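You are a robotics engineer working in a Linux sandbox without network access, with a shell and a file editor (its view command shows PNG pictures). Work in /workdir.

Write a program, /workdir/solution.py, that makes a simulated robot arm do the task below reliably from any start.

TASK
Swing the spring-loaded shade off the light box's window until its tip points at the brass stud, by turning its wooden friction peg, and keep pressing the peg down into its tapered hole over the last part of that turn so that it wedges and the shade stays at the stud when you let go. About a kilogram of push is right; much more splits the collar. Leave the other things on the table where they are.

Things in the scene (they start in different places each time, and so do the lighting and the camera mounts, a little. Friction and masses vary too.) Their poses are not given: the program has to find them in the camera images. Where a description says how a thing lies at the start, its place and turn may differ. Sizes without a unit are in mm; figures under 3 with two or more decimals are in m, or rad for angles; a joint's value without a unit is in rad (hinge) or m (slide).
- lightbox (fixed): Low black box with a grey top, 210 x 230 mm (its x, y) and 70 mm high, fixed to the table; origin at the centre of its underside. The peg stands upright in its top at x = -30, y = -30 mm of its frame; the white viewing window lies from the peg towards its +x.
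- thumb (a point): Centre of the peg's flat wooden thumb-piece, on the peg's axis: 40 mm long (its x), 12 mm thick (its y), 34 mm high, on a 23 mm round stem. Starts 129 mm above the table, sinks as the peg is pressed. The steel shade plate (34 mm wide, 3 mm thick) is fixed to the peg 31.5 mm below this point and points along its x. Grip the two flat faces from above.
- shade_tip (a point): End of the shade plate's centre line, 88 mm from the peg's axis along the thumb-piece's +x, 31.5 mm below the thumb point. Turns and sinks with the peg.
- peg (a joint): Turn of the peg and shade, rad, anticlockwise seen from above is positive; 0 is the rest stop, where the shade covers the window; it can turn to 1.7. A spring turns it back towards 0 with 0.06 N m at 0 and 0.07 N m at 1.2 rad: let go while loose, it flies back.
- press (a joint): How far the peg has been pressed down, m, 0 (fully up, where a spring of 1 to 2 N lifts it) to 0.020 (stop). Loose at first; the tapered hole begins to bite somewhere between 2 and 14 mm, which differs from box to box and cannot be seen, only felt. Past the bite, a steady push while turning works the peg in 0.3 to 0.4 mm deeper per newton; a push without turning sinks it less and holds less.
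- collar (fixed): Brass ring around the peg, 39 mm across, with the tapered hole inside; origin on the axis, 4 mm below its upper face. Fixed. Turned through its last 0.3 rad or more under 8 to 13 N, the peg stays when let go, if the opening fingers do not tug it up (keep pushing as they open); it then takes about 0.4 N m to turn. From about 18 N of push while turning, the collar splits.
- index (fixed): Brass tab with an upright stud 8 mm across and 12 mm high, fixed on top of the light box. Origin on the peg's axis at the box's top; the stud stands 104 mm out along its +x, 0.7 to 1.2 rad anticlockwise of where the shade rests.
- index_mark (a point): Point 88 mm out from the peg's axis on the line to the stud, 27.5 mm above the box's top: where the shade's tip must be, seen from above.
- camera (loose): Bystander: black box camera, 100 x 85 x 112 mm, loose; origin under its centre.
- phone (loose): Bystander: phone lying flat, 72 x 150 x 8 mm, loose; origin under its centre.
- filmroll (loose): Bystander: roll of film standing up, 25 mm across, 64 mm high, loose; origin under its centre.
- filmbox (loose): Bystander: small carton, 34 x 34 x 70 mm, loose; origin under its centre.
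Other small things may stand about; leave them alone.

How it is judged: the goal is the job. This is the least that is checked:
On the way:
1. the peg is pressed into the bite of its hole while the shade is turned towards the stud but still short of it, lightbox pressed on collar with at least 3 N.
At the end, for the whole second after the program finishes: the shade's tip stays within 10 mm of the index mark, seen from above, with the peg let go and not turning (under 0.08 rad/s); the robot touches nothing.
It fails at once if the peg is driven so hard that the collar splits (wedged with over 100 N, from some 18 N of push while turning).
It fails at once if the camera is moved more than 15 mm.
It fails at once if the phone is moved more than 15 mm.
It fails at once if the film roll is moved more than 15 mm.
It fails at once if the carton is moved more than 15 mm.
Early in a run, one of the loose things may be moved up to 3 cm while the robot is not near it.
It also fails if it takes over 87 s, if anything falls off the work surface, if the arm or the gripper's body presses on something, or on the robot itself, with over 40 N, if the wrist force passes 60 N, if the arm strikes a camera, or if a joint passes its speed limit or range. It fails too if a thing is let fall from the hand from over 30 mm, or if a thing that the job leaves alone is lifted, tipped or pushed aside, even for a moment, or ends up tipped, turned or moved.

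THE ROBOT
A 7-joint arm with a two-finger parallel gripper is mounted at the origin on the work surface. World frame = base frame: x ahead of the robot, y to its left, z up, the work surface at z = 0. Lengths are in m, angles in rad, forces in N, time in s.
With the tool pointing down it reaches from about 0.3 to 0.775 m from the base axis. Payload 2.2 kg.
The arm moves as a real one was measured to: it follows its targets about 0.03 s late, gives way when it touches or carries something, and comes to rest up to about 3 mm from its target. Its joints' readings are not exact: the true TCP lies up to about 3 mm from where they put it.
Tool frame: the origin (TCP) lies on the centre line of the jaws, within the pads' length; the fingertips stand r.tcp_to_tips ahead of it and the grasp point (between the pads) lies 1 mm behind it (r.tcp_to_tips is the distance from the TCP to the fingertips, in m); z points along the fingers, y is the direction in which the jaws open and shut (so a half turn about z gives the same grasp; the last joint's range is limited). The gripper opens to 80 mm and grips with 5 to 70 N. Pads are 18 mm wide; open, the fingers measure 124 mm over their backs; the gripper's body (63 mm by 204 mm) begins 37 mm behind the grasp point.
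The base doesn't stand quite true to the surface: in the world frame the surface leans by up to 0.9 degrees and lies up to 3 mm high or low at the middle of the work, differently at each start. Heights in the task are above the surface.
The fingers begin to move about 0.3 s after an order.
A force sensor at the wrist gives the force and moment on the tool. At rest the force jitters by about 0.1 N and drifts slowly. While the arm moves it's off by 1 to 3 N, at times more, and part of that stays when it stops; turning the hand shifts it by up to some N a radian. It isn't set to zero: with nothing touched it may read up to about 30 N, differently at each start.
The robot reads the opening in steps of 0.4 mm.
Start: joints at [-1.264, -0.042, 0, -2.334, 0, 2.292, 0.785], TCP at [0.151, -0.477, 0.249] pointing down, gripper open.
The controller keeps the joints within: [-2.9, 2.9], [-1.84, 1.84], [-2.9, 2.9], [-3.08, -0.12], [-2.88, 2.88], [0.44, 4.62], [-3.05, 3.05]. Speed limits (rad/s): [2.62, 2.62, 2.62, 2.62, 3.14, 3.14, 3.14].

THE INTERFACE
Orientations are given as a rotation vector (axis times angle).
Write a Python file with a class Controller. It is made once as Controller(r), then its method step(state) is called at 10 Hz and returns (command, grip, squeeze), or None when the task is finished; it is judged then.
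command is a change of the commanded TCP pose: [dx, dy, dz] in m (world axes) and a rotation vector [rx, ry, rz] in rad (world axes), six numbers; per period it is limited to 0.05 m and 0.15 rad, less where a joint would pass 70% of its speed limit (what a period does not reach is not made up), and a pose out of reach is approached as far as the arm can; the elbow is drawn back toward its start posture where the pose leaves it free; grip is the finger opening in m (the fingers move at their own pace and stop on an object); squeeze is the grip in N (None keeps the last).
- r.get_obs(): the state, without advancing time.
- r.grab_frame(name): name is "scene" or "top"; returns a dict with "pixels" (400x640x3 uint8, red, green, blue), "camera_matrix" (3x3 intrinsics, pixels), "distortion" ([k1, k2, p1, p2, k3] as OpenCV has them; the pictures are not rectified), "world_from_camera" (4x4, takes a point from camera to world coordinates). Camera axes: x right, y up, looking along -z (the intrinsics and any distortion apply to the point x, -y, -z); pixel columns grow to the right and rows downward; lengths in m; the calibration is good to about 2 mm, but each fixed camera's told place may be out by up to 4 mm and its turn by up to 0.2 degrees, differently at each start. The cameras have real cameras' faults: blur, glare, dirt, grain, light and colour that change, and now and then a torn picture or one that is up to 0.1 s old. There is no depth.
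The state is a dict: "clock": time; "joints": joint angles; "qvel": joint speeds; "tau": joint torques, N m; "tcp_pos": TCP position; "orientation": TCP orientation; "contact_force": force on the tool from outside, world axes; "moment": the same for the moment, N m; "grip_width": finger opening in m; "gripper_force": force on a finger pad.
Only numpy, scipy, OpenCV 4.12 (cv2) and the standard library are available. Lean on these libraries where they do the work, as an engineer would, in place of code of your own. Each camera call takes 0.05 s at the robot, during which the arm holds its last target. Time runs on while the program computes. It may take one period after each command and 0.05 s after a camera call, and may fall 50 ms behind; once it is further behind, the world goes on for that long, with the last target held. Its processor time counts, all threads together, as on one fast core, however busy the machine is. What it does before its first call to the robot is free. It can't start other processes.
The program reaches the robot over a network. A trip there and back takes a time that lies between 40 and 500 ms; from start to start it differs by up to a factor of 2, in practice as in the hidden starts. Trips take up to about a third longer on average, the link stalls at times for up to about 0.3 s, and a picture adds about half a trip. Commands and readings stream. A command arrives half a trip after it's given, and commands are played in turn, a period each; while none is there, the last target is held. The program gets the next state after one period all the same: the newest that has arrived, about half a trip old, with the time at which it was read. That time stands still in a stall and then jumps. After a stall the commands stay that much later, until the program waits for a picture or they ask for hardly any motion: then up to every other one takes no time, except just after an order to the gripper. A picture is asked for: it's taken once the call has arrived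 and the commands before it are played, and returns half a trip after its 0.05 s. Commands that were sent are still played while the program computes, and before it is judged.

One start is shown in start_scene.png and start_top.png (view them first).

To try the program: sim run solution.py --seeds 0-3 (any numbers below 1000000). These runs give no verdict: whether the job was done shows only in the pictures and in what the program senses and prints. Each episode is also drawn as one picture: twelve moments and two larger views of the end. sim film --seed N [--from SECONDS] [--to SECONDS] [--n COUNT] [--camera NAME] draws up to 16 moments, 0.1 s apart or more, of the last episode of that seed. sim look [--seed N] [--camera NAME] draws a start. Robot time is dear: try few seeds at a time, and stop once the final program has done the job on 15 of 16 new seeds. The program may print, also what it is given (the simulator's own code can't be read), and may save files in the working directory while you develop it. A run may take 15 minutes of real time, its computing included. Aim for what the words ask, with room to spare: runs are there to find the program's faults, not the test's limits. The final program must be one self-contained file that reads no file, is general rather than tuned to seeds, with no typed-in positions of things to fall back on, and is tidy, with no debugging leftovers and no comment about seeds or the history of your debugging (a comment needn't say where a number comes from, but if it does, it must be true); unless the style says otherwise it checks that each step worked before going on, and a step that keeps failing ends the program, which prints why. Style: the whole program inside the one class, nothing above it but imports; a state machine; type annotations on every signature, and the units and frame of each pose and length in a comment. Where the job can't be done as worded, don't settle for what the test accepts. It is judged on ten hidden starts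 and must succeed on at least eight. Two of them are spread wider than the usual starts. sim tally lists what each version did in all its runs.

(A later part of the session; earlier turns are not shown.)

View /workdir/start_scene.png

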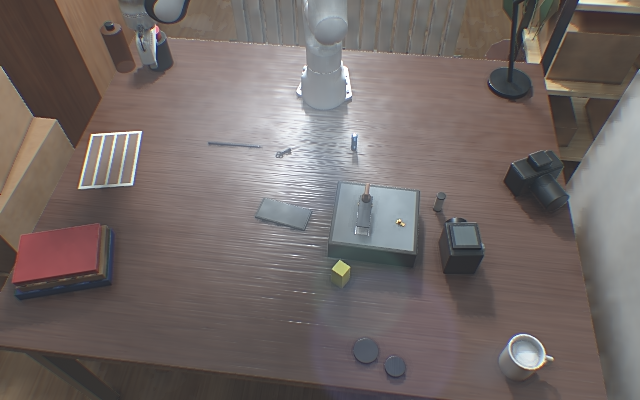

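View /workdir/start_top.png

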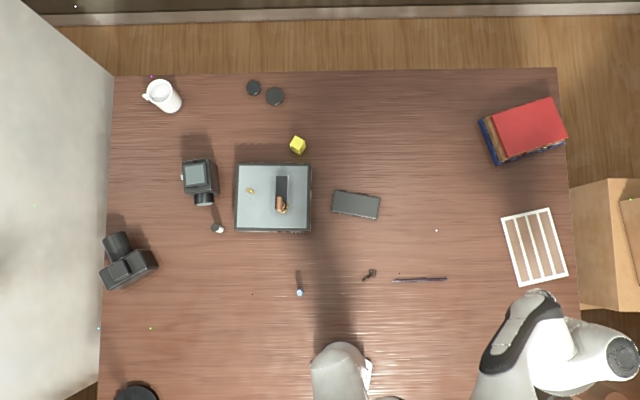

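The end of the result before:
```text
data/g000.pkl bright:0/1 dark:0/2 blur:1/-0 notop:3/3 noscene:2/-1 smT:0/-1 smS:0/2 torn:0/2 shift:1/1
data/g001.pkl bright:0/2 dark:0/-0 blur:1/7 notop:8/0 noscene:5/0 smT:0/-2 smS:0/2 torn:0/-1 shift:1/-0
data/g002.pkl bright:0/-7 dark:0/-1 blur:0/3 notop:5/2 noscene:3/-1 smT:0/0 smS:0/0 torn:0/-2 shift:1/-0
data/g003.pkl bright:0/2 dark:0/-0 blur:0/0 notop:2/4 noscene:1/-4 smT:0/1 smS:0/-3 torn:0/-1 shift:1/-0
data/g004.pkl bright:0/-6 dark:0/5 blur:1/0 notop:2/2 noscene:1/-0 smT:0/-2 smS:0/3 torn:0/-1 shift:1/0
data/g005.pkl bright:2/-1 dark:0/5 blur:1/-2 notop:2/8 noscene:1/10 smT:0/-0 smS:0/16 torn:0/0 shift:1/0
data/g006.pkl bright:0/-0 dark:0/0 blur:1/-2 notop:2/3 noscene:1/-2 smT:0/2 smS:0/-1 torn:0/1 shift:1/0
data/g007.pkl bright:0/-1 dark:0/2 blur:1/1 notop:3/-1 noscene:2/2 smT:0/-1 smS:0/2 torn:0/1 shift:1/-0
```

```bash
cd /workdir; sim run solution.py --seeds 100-107
```

```text
seed 100: ran (33.06 s, 0.64 s of it while the program computed)
  peaks (forces smoothed over 0.04 s; joint_speed as a share of its limit): {'wrist_N': 10.42, 'joint_speed': 0.21}
  printed:
    Done: the shade stays at the stud; its tip is 0.0 mm from the mark.
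seed 101: ran (32.08 s, 0.67 s of it while the program computed)
  peaks (forces smoothed over 0.04 s; joint_speed as a share of its limit): {'wrist_N': 11.43, 'joint_speed': 0.28}
  printed:
    Done: the shade stays at the stud; its tip is 2.2 mm from the mark.
seed 102: ran (31.83 s, 0.63 s of it while the program computed)
  peaks (forces smoothed over 0.04 s; joint_speed as a share of its limit): {'wrist_N': 11.35, 'joint_speed': 0.26}
  printed:
    Done: the shade stays at the stud; its tip is 0.7 mm from the mark.
seed 103: ran (32.44 s, 0.66 s of it while the program computed)
  peaks (forces smoothed over 0.04 s; joint_speed as a share of its limit): {'wrist_N': 11.24, 'joint_speed': 0.2}
  printed:
    Done: the shade stays at the stud; its tip is 0.9 mm from the mark.
seed 104: ran (32.37 s, 0.65 s of it while the program computed)
  peaks (forces smoothed over 0.04 s; joint_speed as a share of its limit): {'wrist_N': 10.52, 'joint_speed': 0.19}
  printed:
    Done: the shade stays at the stud; its tip is 3.1 mm from the mark.
seed 105: ran (31.28 s, 0.57 s of it while the program computed)
  peaks (forces smoothed over 0.04 s; joint_speed as a share of its limit): {'wrist_N': 11.05, 'joint_speed': 0.2}
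  printed:
    Done: the shade stays at the stud; its tip is 3.2 mm from the mark.
seed 106: ran (34.13 s, 0.57 s of it while the program computed)
  peaks (forces smoothed over 0.04 s; joint_speed as a share of its limit): {'wrist_N': 10.62, 'joint_speed': 0.3}
  printed:
    Done: the shade stays at the stud; its tip is 0.5 mm from the mark.
seed 107: ran (30.81 s, 0.58 s of it while the program computed)
  peaks (forces smoothed over 0.04 s; joint_speed as a share of its limit): {'wrist_N': 10.82, 'joint_speed': 0.18}
  printed:
    Done: the shade stays at the stud; its tip is 0.2 mm from the mark.
seed 100 drawn, picture: /workdir/pics/film_24_100.png
seed 101 drawn, picture: /workdir/pics/film_24_101.png
seed 102 drawn, picture: /workdir/pics/film_24_102.png
seed 103 drawn, picture: /workdir/pics/film_24_103.png
seed 104 drawn, picture: /workdir/pics/film_24_104.png
seed 105 drawn, picture: /workdir/pics/film_24_105.png
seed 106 drawn, picture: /workdir/pics/film_24_106.png
seed 107 drawn, picture: /workdir/pics/film_24_107.png
8 run
```

```bash
cd /workdir; sim run solution.py --seeds 108-115; sim tally; python3 - <<'E'
import cv2,glob,numpy as np
ims=[]
for s in range(100,116):
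    im=cv2.imread(sorted(glob.glob(f'pics/film_*_{s}.png'))[-1]); c=im[675+130:675+390,600+150:600+450].copy()
    c=cv2.resize(c,None,fx=1.5,fy=1.5,interpolation=cv2.INTER_CUBIC); cv2.putText(c,str(s),(5,20),0,.7,(0,255,255),2); ims.append(c)
cv2.imwrite('pics/ends.png',np.vstack([np.hstack(ims[i:i+4]) for i in range(0,16,4)]))
E
```

View /workdir/pics/ends.png

```bash
cd /workdir; cat solution.py
```

```text
seed 108: ran (29.96 s, 0.75 s of it while the program computed)
  peaks (forces smoothed over 0.04 s; joint_speed as a share of its limit): {'wrist_N': 10.55, 'joint_speed': 0.2}
  printed:
    Done: the shade stays at the stud; its tip is 0.2 mm from the mark.
seed 109: ran (31.92 s, 0.86 s of it while the program computed)
  peaks (forces smoothed over 0.04 s; joint_speed as a share of its limit): {'wrist_N': 10.52, 'joint_speed': 0.2}
  printed:
    Done: the shade stays at the stud; its tip is 2.6 mm from the mark.
seed 110: ran (30.63 s, 0.56 s of it while the program computed)
  peaks (forces smoothed over 0.04 s; joint_speed as a share of its limit): {'wrist_N': 10.96, 'joint_speed': 0.21}
  printed:
    Done: the shade stays at the stud; its tip is 0.9 mm from the mark.
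seed 111: ran (32.57 s, 0.68 s of it while the program computed)
  peaks (forces smoothed over 0.04 s; joint_speed as a share of its limit): {'wrist_N': 10.51, 'joint_speed': 0.28}
  printed:
    Done: the shade stays at the stud; its tip is 2.9 mm from the mark.
seed 112: ran (30.47 s, 0.59 s of it while the program computed)
  peaks (forces smoothed over 0.04 s; joint_speed as a share of its limit): {'wrist_N': 11.19, 'joint_speed': 0.2}
  printed:
    Done: the shade stays at the stud; its tip is 0.2 mm from the mark.
seed 113: ran (33.16 s, 0.57 s of it while the program computed)
  peaks (forces smoothed over 0.04 s; joint_speed as a share of its limit): {'wrist_N': 11.04, 'joint_speed': 0.19}
  printed:
    Done: the shade stays at the stud; its tip is 0.2 mm from the mark.
seed 114: ran (31.47 s, 0.57 s of it while the program computed)
  peaks (forces smoothed over 0.04 s; joint_speed as a share of its limit): {'wrist_N': 10.5, 'joint_speed': 0.2}
  printed:
    Done: the shade stays at the stud; its tip is 2.5 mm from the mark.
seed 115: ran (30.06 s, 0.52 s of it while the program computed)
  peaks (forces smoothed over 0.04 s; joint_speed as a share of its limit): {'wrist_N': 10.7, 'joint_speed': 0.2}
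  printed:
    Done: the shade stays at the stud; its tip is 0.0 mm from the mark.
seed 108 drawn, picture: /workdir/pics/film_32_108.png
seed 109 drawn, picture: /workdir/pics/film_32_109.png
seed 110 drawn, picture: /workdir/pics/film_32_110.png
seed 111 drawn, picture: /workdir/pics/film_32_111.png
seed 112 drawn, picture: /workdir/pics/film_32_112.png
seed 113 drawn, picture: /workdir/pics/film_32_113.png
seed 114 drawn, picture: /workdir/pics/film_32_114.png
seed 115 drawn, picture: /workdir/pics/film_32_115.png
8 run
version 1, grab.py: 8 runs, on seeds 0-7; peak wrist force 0 N, highest fall 0 mm, largest shift of a thing to be left alone 0 mm
version 2, exp1.py: 2 runs, on seeds 0-1; peak wrist force 12 N, highest fall 0 mm, largest shift of a thing to be left alone 0 mm
version 3, dev.py: 4 runs, on seeds 2-5; peak wrist force 12 N, highest fall 0 mm, largest shift of a thing to be left alone 0 mm
version 4, devf.py: 2 runs, on seeds 0,6; peak wrist force 11 N, highest fall 0 mm, largest shift of a thing to be left alone 0 mm
version 5, solution.py as it stands: 16 runs, on seeds 100-115; peak wrist force 11 N, highest fall 0 mm, largest shift of a thing to be left alone 0 mm
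```

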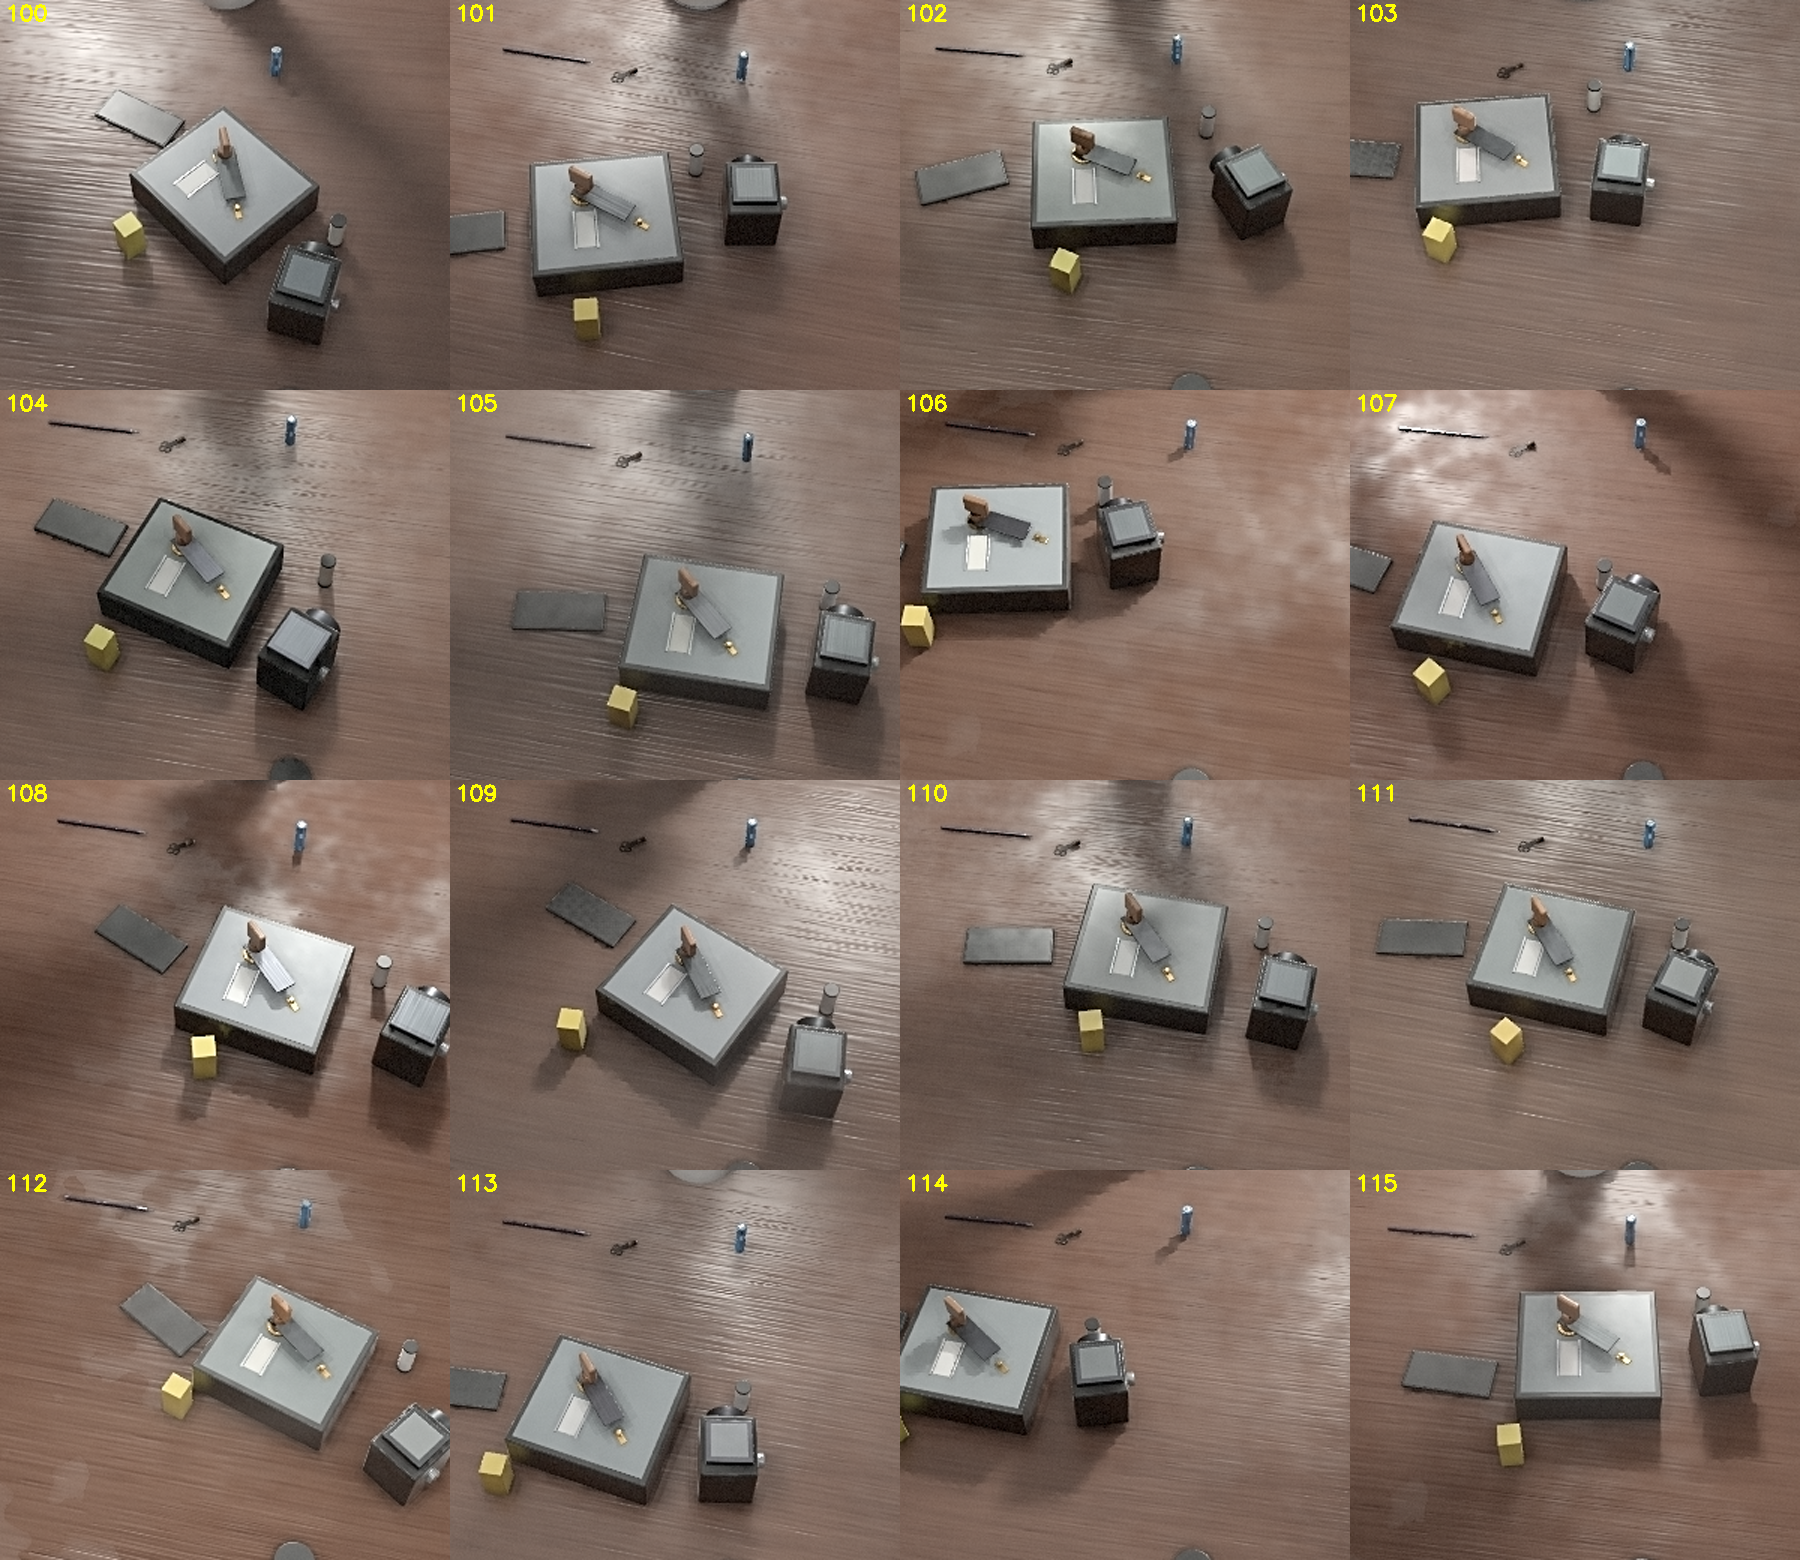

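```text
from typing import Any, Optional

import cv2
import numpy as np
from scipy import ndimage, optimize
from scipy.spatial.transform import Rotation


class Controller:
    """Turns the light box's shade to the brass stud and wedges its peg there.

    States: survey > travel > descend > tare > grip > swing > press > wedge > release > lift >
    retreat > inspect. A state that fails lets go and retreats; inspect then decides on a new try.

    Lengths are in m, angles in rad (anticlockwise from above), forces in N, times in s.
    A hand pose is [x, y, z, yaw] of the downward-pointing TCP in the world frame.
    A box pose is [x, y, yaw] of the light box's frame in the world frame.
    A peg angle is measured about the peg's axis from the box's +x, where the shade rests.
    """

    # The light box
    TOP_Z = 0.070                          # m, world: top of the box
    TAB_Z = 0.073                          # m, world: brass tab and foot of the stud
    SHADE_Z = 0.0975                       # m, world: shade plate, peg fully up
    PANEL_HALF = np.array([0.095, 0.105])  # m, box frame: half size of the grey panel in the black rim
    PEG_XY = np.array([-0.030, -0.030])    # m, box frame: peg axis
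    TAB_SPAN = (0.100, 0.116)              # m from the peg axis: where the brass tab is looked for
    SHADE_SPAN = (0.045, 0.085)            # m from the peg axis: shade that the thumb-piece leaves in view
    SHADE_LENGTH = 0.088                   # m from the peg axis to the tip
    SHADE_HALF_WIDTH = 0.017               # m from the shade's centre line
    THUMB_THICKNESS = 0.012                # m, between the jaws
    STUD_RANGE = (0.62, 1.28)              # rad, peg angles at which a stud is believed

    # Seeing
    CAMERA_WEIGHTS = {"top": 0.6, "scene": 0.4}  # the slanted view suffers more from the unknown table height
    FRAMES = 5                             # pictures per view; their median drops grain and torn frames
    MIN_CONTRAST = 8.0                     # grey levels
    AIM_TOLERANCE = 0.07                   # rad, peg angle: 6 mm at the shade's tip

    # Moving
    PERIOD = 0.1                           # s
    CLEAR_Z = 0.220                        # m, world: TCP height that clears everything near the box
    GRIP_Z = 0.133                         # m, world: TCP height on the thumb-piece, peg fully up
    OPENING = 0.060                        # m, between the jaws
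    SQUEEZE = 50.0                         # N
    EASY_YAW = 0.4                         # rad, hand yaw from the arm's bearing: last joint far from its limits
    BUMP = 10.0                            # N, upward force that ends a descent

    # Wedging
    PUSH = 10.5                            # N
    PUSH_BAND = 2.0                        # N, the peg is turned only this close to PUSH
    PUSH_GAIN = 5e-5                       # m of world z per N of error, each period
    MAX_SINK = 0.024                       # m, world z: deeper than this the pads must be slipping
    WEDGE_ARC = 0.5                        # rad, last part of the turn, made under the push
    WEDGE_SPEED = 0.12                     # rad/s
    SHADE_LAG = 0.025                      # rad, by which the shade trails the hand while wedging

    MAX_LOOKS = 3
    MAX_TRIES = 3
    LAST_START = 48.0                      # s on the clock: a later try could not finish in time

    def __init__(self, r: Any) -> None:
        self.r = r
        self.states = {  # name: (handler, time limit in s)
            "survey": (self.survey, 1.0), "travel": (self.travel, 10.0), "descend": (self.descend, 5.0),
            "tare": (self.tare, 3.0), "grip": (self.grip, 4.0), "swing": (self.swing, 6.0),
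            "press": (self.press, 12.0), "wedge": (self.wedge, 10.0), "release": (self.release, 4.0),
            "lift": (self.lift, 5.0), "retreat": (self.retreat, 10.0), "inspect": (self.inspect, 1.0),
        }
        self.obs = r.get_obs()
        self.fresh = True                                    # false while the link stalls
        self.home = self.hand_pose()                         # hand pose, out of the cameras' way
        self.target = self.home.copy()                       # hand pose wanted now
        self.origin = self.home.copy()                       # hand pose wanted when the state began
        self.sent_position = self.home[:3].copy()            # m, world: TCP as commanded so far
        self.sent_rotation = Rotation.from_rotvec(self.obs["orientation"])  # world from tool, likewise
        self.opening = self.OPENING                          # m, between the jaws

        self.boxes: dict[str, np.ndarray] = {}               # box pose as each usable camera sees it
        self.peg = np.zeros(2)                               # m, world: peg axis
        self.rest_yaw = 0.0                                  # rad, world: hand yaw at peg angle 0
        self.stud = 0.0                                      # rad, peg angle of the stud
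        self.shade = 0.0                                     # rad, peg angle of the shade when last seen
        self.sink = 0.0                                      # m, world z: how far the peg is pressed down
        self.free_force = 0.0                                # N, world z: wrist reading with nothing touched
        self.free_offset = np.zeros(3)                       # m, world: TCP minus target with nothing touched
        self.readings: list[float] = []                      # N, world z: wrist readings in this state

        self.tries = 0
        self.state = "survey"
        self.ticks = 0                                       # periods spent in the state

    # ------------------------------------------------------------------ state machine

    def step(self, state: dict) -> Optional[tuple[np.ndarray, float, float]]:
        self.fresh = state["clock"] > self.obs["clock"]
        self.obs = state
        self.ticks += 1
        if self.fresh:
            self.readings.append(state["contact_force"][2])
        handler, time_limit = self.states[self.state]
        if self.ticks * self.PERIOD > time_limit:
            self.fail("it took too long")
        else:
            handler()
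        if self.state == "end":
            return None
        return self.command(), self.opening, self.SQUEEZE

    def enter(self, state: str) -> None:
        self.state, self.ticks, self.readings = state, 0, []
        self.origin = self.target.copy()

    def finish(self, message: str) -> None:
        print(message)
        self.enter("end")

    def fail(self, reason: str) -> None:
        """Back out of a failed working state; give up if looking or backing out is what failed."""
        if self.state in ("survey", "release", "lift", "retreat", "inspect"):
            self.finish(f"Giving up in '{self.state}': {reason}.")
        else:
            print(f"Try {self.tries} failed in '{self.state}': {reason}.")
            self.enter("retreat" if self.state == "travel" else "release")

    def begin_try(self) -> None:
        self.tries += 1
        self.enter("travel")

    # ------------------------------------------------------------------ states

    def survey(self) -> None:
        """Find the peg and the stud."""
        problem = self.locate(self.take_views())
        if problem is None:
            self.begin_try()
        elif self.ticks >= self.MAX_LOOKS:
            self.fail(problem)

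    def travel(self) -> None:
        if self.glide(self.over_peg(self.CLEAR_Z, self.shade), speed=0.25):
            self.enter("descend")

    def descend(self) -> None:
        """Lower the open jaws around the thumb-piece."""
        if self.readings and self.readings[-1] - self.readings[0] > self.BUMP:
            self.fail("the fingers landed on something")
        elif self.glide(self.over_peg(self.GRIP_Z - self.sink, self.shade), speed=0.04):
            self.enter("tare")

    def tare(self) -> None:
        """Note what the sensor reads, and where the arm rests, with nothing touched."""
        if len(self.readings) >= 9:
            self.free_force = float(np.median(self.readings[3:]))
            self.free_offset = self.obs["tcp_pos"] - self.target[:3]
            self.enter("grip")

    def grip(self) -> None:
        self.opening = 0.0
        self.follow_peg()
        if self.ticks * self.PERIOD > 1.8 and self.holding():
            self.enter("swing")

    def swing(self) -> None:
        """Turn the peg, unpressed, to where the wedging begins."""
        goal = self.rest_yaw + self.stud - self.WEDGE_ARC  # rad, world
        self.follow_peg()
        if not self.holding():
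            self.fail("the thumb-piece slipped out")
        elif self.turn_towards(goal, speed=0.3):
            self.enter("press")

    def press(self) -> None:
        """Push down until the bite of the hole bears the full push."""
        if self.keep_pushing() and len(self.readings) >= 4:
            recent = np.array(self.readings[-4:]) - self.free_force
            if np.abs(recent - self.PUSH).max() < self.PUSH_BAND / 2:
                self.enter("wedge")

    def wedge(self) -> None:
        """Turn to the stud under the push, pausing whenever the push is out of its band."""
        goal = self.rest_yaw + self.stud + self.SHADE_LAG  # rad, world
        if self.keep_pushing() and self.turn_towards(goal, self.WEDGE_SPEED):
            self.enter("release")

    def release(self) -> None:
        """Open with the target held, so that the arm still pushes as the pads let go."""
        self.opening = self.OPENING
        if self.obs["grip_width"] > self.OPENING - 0.004:
            self.enter("lift")

    def lift(self) -> None:
        if self.glide(np.r_[self.origin[:2], self.CLEAR_Z, self.origin[3]], speed=0.06):
            self.enter("retreat")

    def retreat(self) -> None:
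        if self.glide(self.home, speed=0.25):
            self.enter("inspect")

    def inspect(self) -> None:
        """See whether the shade stayed at the stud; if not, start again from where it is."""
        if not self.find_shade(self.take_views()):
            if self.ticks >= self.MAX_LOOKS:
                self.fail("the shade cannot be seen")
            return
        miss = f"its tip is {2000 * self.SHADE_LENGTH * np.sin(abs(self.shade - self.stud) / 2):.1f} mm from the mark"
        if abs(self.shade - self.stud) < self.AIM_TOLERANCE:
            self.finish(f"Done: the shade stays at the stud; {miss}.")
        elif self.tries >= self.MAX_TRIES or self.obs["clock"] > self.LAST_START:
            self.fail(f"the shade is not at the stud after {self.tries} tries; {miss}")
        else:
            print(f"The shade is not at the stud; {miss}. Trying again.")
            self.begin_try()

    # ------------------------------------------------------------------ moving and feeling

    def hand_pose(self) -> np.ndarray:
        """The measured hand pose, its yaw within half a turn of zero."""
        x_axis = Rotation.from_rotvec(self.obs["orientation"]).apply([1, 0, 0])
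        return np.r_[self.obs["tcp_pos"], np.arctan2(x_axis[1], x_axis[0])]

    def over_peg(self, z: float, angle: float) -> np.ndarray:
        """The hand pose on the peg's axis at world height z (m), lined up with a peg angle (rad)."""
        return np.r_[self.peg, z, self.rest_yaw + angle]

    def yaw_error(self) -> float:
        """How far the hand's yaw is from its target, rad."""
        return abs(np.angle(np.exp(1j * (self.hand_pose()[3] - self.target[3]))))

    def command(self) -> np.ndarray:
        """The change of pose (m and rad, world axes) that takes the commanded TCP to the target."""
        rotation = Rotation.from_euler("xz", [np.pi, self.target[3]])
        change = np.r_[self.target[:3] - self.sent_position, (rotation * self.sent_rotation.inv()).as_rotvec()]
        self.sent_position, self.sent_rotation = self.target[:3].copy(), rotation
        return change

    def glide(self, goal: np.ndarray, speed: float) -> bool:
        """Ease along an arc about the base to a hand pose at a mean speed (m/s); true on arrival."""
        duration = max(np.linalg.norm(goal[:3] - self.origin[:3]) / speed, abs(goal[3] - self.origin[3]) / 0.7, 1.0)
        progress = min(self.ticks * self.PERIOD / duration, 1.0)
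        start, end = (np.r_[np.hypot(*p[:2]), np.arctan2(p[1], p[0]), p[2:]] for p in (self.origin, goal))
        radius, bearing, z, yaw = start + (end - start) * progress ** 2 * (3 - 2 * progress)
        self.target = np.array([radius * np.cos(bearing), radius * np.sin(bearing), z, yaw])
        return progress == 1.0 and np.linalg.norm(self.obs["tcp_pos"] - goal[:3]) < 0.010 and self.yaw_error() < 0.03

    def turn_towards(self, yaw: float, speed: float) -> bool:
        """Turn the hand towards a world yaw (rad) at a speed (rad/s); true once it stands there."""
        remaining = yaw - self.target[3]
        self.target[3] += np.clip(remaining, -speed * self.PERIOD, speed * self.PERIOD)
        return abs(remaining) < 1e-6 and self.yaw_error() < 0.015 and abs(self.obs["qvel"][6]) < 0.02

    def holding(self) -> bool:
        return abs(self.obs["grip_width"] - self.THUMB_THICKNESS) < 0.003 and self.obs["gripper_force"] > self.SQUEEZE / 2

    def follow_peg(self) -> None:
        """Shed sideways load by moving the target to where the held peg deflects the arm.

        The deflection is used because the sensor's sideways zero shifts as the hand turns.
        """
        if self.fresh:
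            deflection = (self.obs["tcp_pos"] - self.target[:3] - self.free_offset)[:2]  # m, world
            self.target[:2] += 0.15 * (deflection - np.clip(deflection, -0.0005, 0.0005))

    def keep_pushing(self) -> bool:
        """Regulate the downward push for one period; true if it is known to be within its band."""
        self.sink = self.GRIP_Z + self.free_offset[2] - self.obs["tcp_pos"][2]
        if not self.holding() or self.sink > self.MAX_SINK:
            self.fail("the pads slipped on the thumb-piece")
            return False
        if not self.fresh:
            return False
        self.follow_peg()
        excess = self.obs["contact_force"][2] - self.free_force - self.PUSH
        self.target[2] += self.PUSH_GAIN * np.clip(excess, -self.PUSH, self.PUSH)
        return abs(excess) < self.PUSH_BAND

    # ------------------------------------------------------------------ seeing

    def take_views(self) -> dict[str, dict]:
        """Each camera's calibration with its denoised picture as grey, blue and yellow channels."""
        views = {}
        for name in self.CAMERA_WEIGHTS:
            frames = [self.r.grab_frame(name) for _ in range(self.FRAMES)]
            image = np.median([frame["pixels"] for frame in frames], axis=0).astype(np.float32)
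            image = cv2.GaussianBlur(image, (0, 0), 0.7)
            views[name] = {**frames[0], "grey": image.mean(axis=2), "blue": image[..., 2],
                           "yellow": image[..., :2].mean(axis=2) - image[..., 2]}
        return views

    def locate(self, views: dict[str, dict]) -> Optional[str]:
        """Set the peg's place, the hand's yaw and the stud's angle; returns what is wrong, if anything."""
        guess = self.search_panel(views)
        boxes = {name: self.fit_panel(view, guess) for name, view in views.items()}
        boxes = {name: box for name, box in boxes.items()
                 if self.rim_contrast(views[name], box, 0.002).min() > self.MIN_CONTRAST}
        if not boxes:
            return "the light box cannot be seen"
        if (np.ptp(list(boxes.values()), axis=0) > [0.025, 0.025, 0.05]).any():  # m, m, rad
            return "the cameras disagree about the light box"

        # The panel looks the same after a half turn; the resting shade and the stud tell the two ways apart.
        ways = [boxes, {name: box + [0, 0, np.pi] for name, box in boxes.items()}]
        sightings = np.array([[self.find_stud(views[name], box) for name, box in way.items()] for way in ways])
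        at_rest = [self.shade_contrast(views, way, np.zeros(1), 0.0)[0] for way in ways]
        best = np.argmax(at_rest + sightings[..., 1].mean(axis=1))
        self.boxes = ways[best]

        studs, strengths = sightings[best].T
        plausible = (studs > self.STUD_RANGE[0]) & (studs < self.STUD_RANGE[1])
        seen = plausible & (strengths > max(self.MIN_CONTRAST, strengths.max() / 2))
        if not seen.any() or np.ptp(studs[seen]) > self.AIM_TOLERANCE:
            return "the stud cannot be made out"
        self.stud = float(np.average(studs[seen], weights=strengths[seen]))

        box = np.average(list(self.boxes.values()), axis=0, weights=[self.CAMERA_WEIGHTS[name] for name in self.boxes])
        self.peg = self.to_world(box, self.PEG_XY)
        easy_yaw = np.arctan2(self.peg[1], self.peg[0]) + self.EASY_YAW  # rad, world
        self.rest_yaw = box[2] + np.pi * np.round((easy_yaw - box[2] - self.stud / 2) / np.pi)
        return None

    @staticmethod
    def to_world(box: np.ndarray, points: np.ndarray) -> np.ndarray:
        """World x, y (m) of points given as x, y (m) in the frame of a box pose."""
        return points @ Rotation.from_euler("z", box[2]).as_matrix()[:2, :2].T + box[:2]

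    @staticmethod
    def sample(view: dict, channel: str, points: np.ndarray, z: float) -> np.ndarray:
        """A channel's values where world points x, y (m) at world height z (m) appear."""
        camera = view["world_from_camera"]
        rays = (np.insert(points.reshape(-1, 2), 2, z, axis=1) - camera[:3, 3]) @ camera[:3, :3] * [1, -1, -1]
        pixels = cv2.projectPoints(rays, np.zeros(3), np.zeros(3), view["camera_matrix"], view["distortion"])[0][:, 0]
        return ndimage.map_coordinates(view[channel], pixels.T[::-1], order=1, mode="nearest").reshape(points.shape[:-1])

    def sample_about_peg(self, view: dict, channel: str, box: np.ndarray, angles: np.ndarray,
                         points: np.ndarray, z: float) -> np.ndarray:
        """For each peg angle (rad), a channel's mean over points that turn with the peg.

        The points are complex, along + 1j * across the shade, in m from the axis, at world height z (m).
        """
        turned = np.outer(np.exp(1j * angles), points)
        in_box = np.dstack([turned.real, turned.imag]) + self.PEG_XY
        return self.sample(view, channel, self.to_world(box, in_box), z).mean(axis=1)

    def search_panel(self, views: dict[str, dict]) -> np.ndarray:
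        """A rough box pose, up to a half turn: the best match in reach of a light panel in a dark rim."""
        cell = 0.005                                                         # m
        grid = np.mgrid[0.1:0.95:cell, -0.6:0.6:cell].transpose(1, 2, 0)     # m, world
        offsets = np.mgrid[-32:33, -32:33].transpose(1, 2, 0) * cell         # m, world, from the box's centre
        plan = sum(self.sample(view, "blue", grid, self.TOP_Z) for view in views.values())
        matches = []
        for yaw in np.linspace(0, np.pi, 60, endpoint=False):
            in_box = self.to_world(np.array([0, 0, -yaw]), offsets)
            beyond = (np.abs(in_box) - self.PANEL_HALF).max(axis=2)          # m outside the panel's edge
            panel, rim = (beyond > -0.02) & (beyond < 0), (beyond > 0) & (beyond < 0.012)
            _, score, _, (column, row) = cv2.minMaxLoc(cv2.filter2D(plan, -1, panel / panel.sum() - rim / rim.sum()))
            matches.append((score, *grid[row, column], yaw))
        return np.array(max(matches)[1:])

    def rim_contrast(self, view: dict, box: np.ndarray, gap: float) -> np.ndarray:
        """For each edge of the panel, how much lighter it is a gap (m) inside than a gap outside."""
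        along, one = np.linspace(-0.9, 0.9, 40), np.ones(40)
        outline = np.array([(one, along), (-one, along), (along, one), (along, -one)]).transpose(0, 2, 1)
        in_box = np.array([outline * (self.PANEL_HALF - gap), outline * (self.PANEL_HALF + gap)])
        inside, outside = self.sample(view, "grey", self.to_world(box, in_box), self.TOP_Z)
        return (inside - outside).mean(axis=1)

    def fit_panel(self, view: dict, box: np.ndarray) -> np.ndarray:
        """Refine a box pose on the panel's four edges."""
        def cost(pose: np.ndarray, gap: float) -> float:
            return -self.rim_contrast(view, pose, gap).sum()

        for gap in (0.006, 0.002):  # m, coarse then fine
            simplex = np.vstack([box, box + np.diag([gap, gap, 5 * gap])])
            box = optimize.minimize(cost, box, args=(gap,), method="Nelder-Mead",
                                    options={"initial_simplex": simplex, "xatol": 2e-4, "fatol": 0.1}).x
        return box

    def find_stud(self, view: dict, box: np.ndarray) -> tuple[float, float]:
        """The peg angle (rad) of the yellowest spot on the stud's circle, and how far it stands out."""
        angles = np.arange(self.STUD_RANGE[0] - 0.1, self.STUD_RANGE[1] + 0.1, 0.005)
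        yellow = self.sample_about_peg(view, "yellow", box, angles, np.linspace(*self.TAB_SPAN, 9), self.TAB_Z)
        yellow -= yellow.min()
        spots, _ = ndimage.label(yellow >= (yellow.max() + np.median(yellow)) / 2)
        return angles[spots == spots[yellow.argmax()]].mean(), yellow.max() - np.median(yellow)

    def shade_contrast(self, views: dict[str, dict], boxes: dict[str, np.ndarray], angles: np.ndarray,
                       sink: float) -> np.ndarray:
        """For each peg angle (rad), how much darker than its surroundings a shade pressed down by sink (m) is."""
        side = np.linspace(*self.SHADE_SPAN, 18) + 1j * self.SHADE_HALF_WIDTH          # m, shade frame
        tip = self.SHADE_LENGTH + 1j * self.SHADE_HALF_WIDTH * np.linspace(-1, 1, 12)  # m, shade frame
        outline = np.r_[side, side.conj(), tip]
        outward = 0.0025 * np.repeat([1j, -1j, 1], [len(side), len(side), len(tip)])   # m, shade frame
        contrasts = []
        for name, box in boxes.items():
            outside, inside = (self.sample_about_peg(views[name], "grey", box, angles, points, self.SHADE_Z - sink)
                               for points in (outline + outward, outline - outward))
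            contrasts.append(outside - inside)
        return np.average(contrasts, axis=0, weights=[self.CAMERA_WEIGHTS[name] for name in boxes])

    def find_shade(self, views: dict[str, dict]) -> bool:
        """Update the shade's angle and sink: stuck where it was pressed, or back at rest. False if unseen."""
        angles = np.arange(0.15, 1.75, 0.005)
        stuck = self.shade_contrast(views, self.boxes, angles, self.sink)
        at_rest = self.shade_contrast(views, self.boxes, np.zeros(1), 0.0)[0]
        if max(stuck.max(), at_rest) < self.MIN_CONTRAST:
            return False
        self.shade, self.sink = (float(angles[stuck.argmax()]), self.sink) if stuck.max() > at_rest else (0.0, 0.0)
        return True
```

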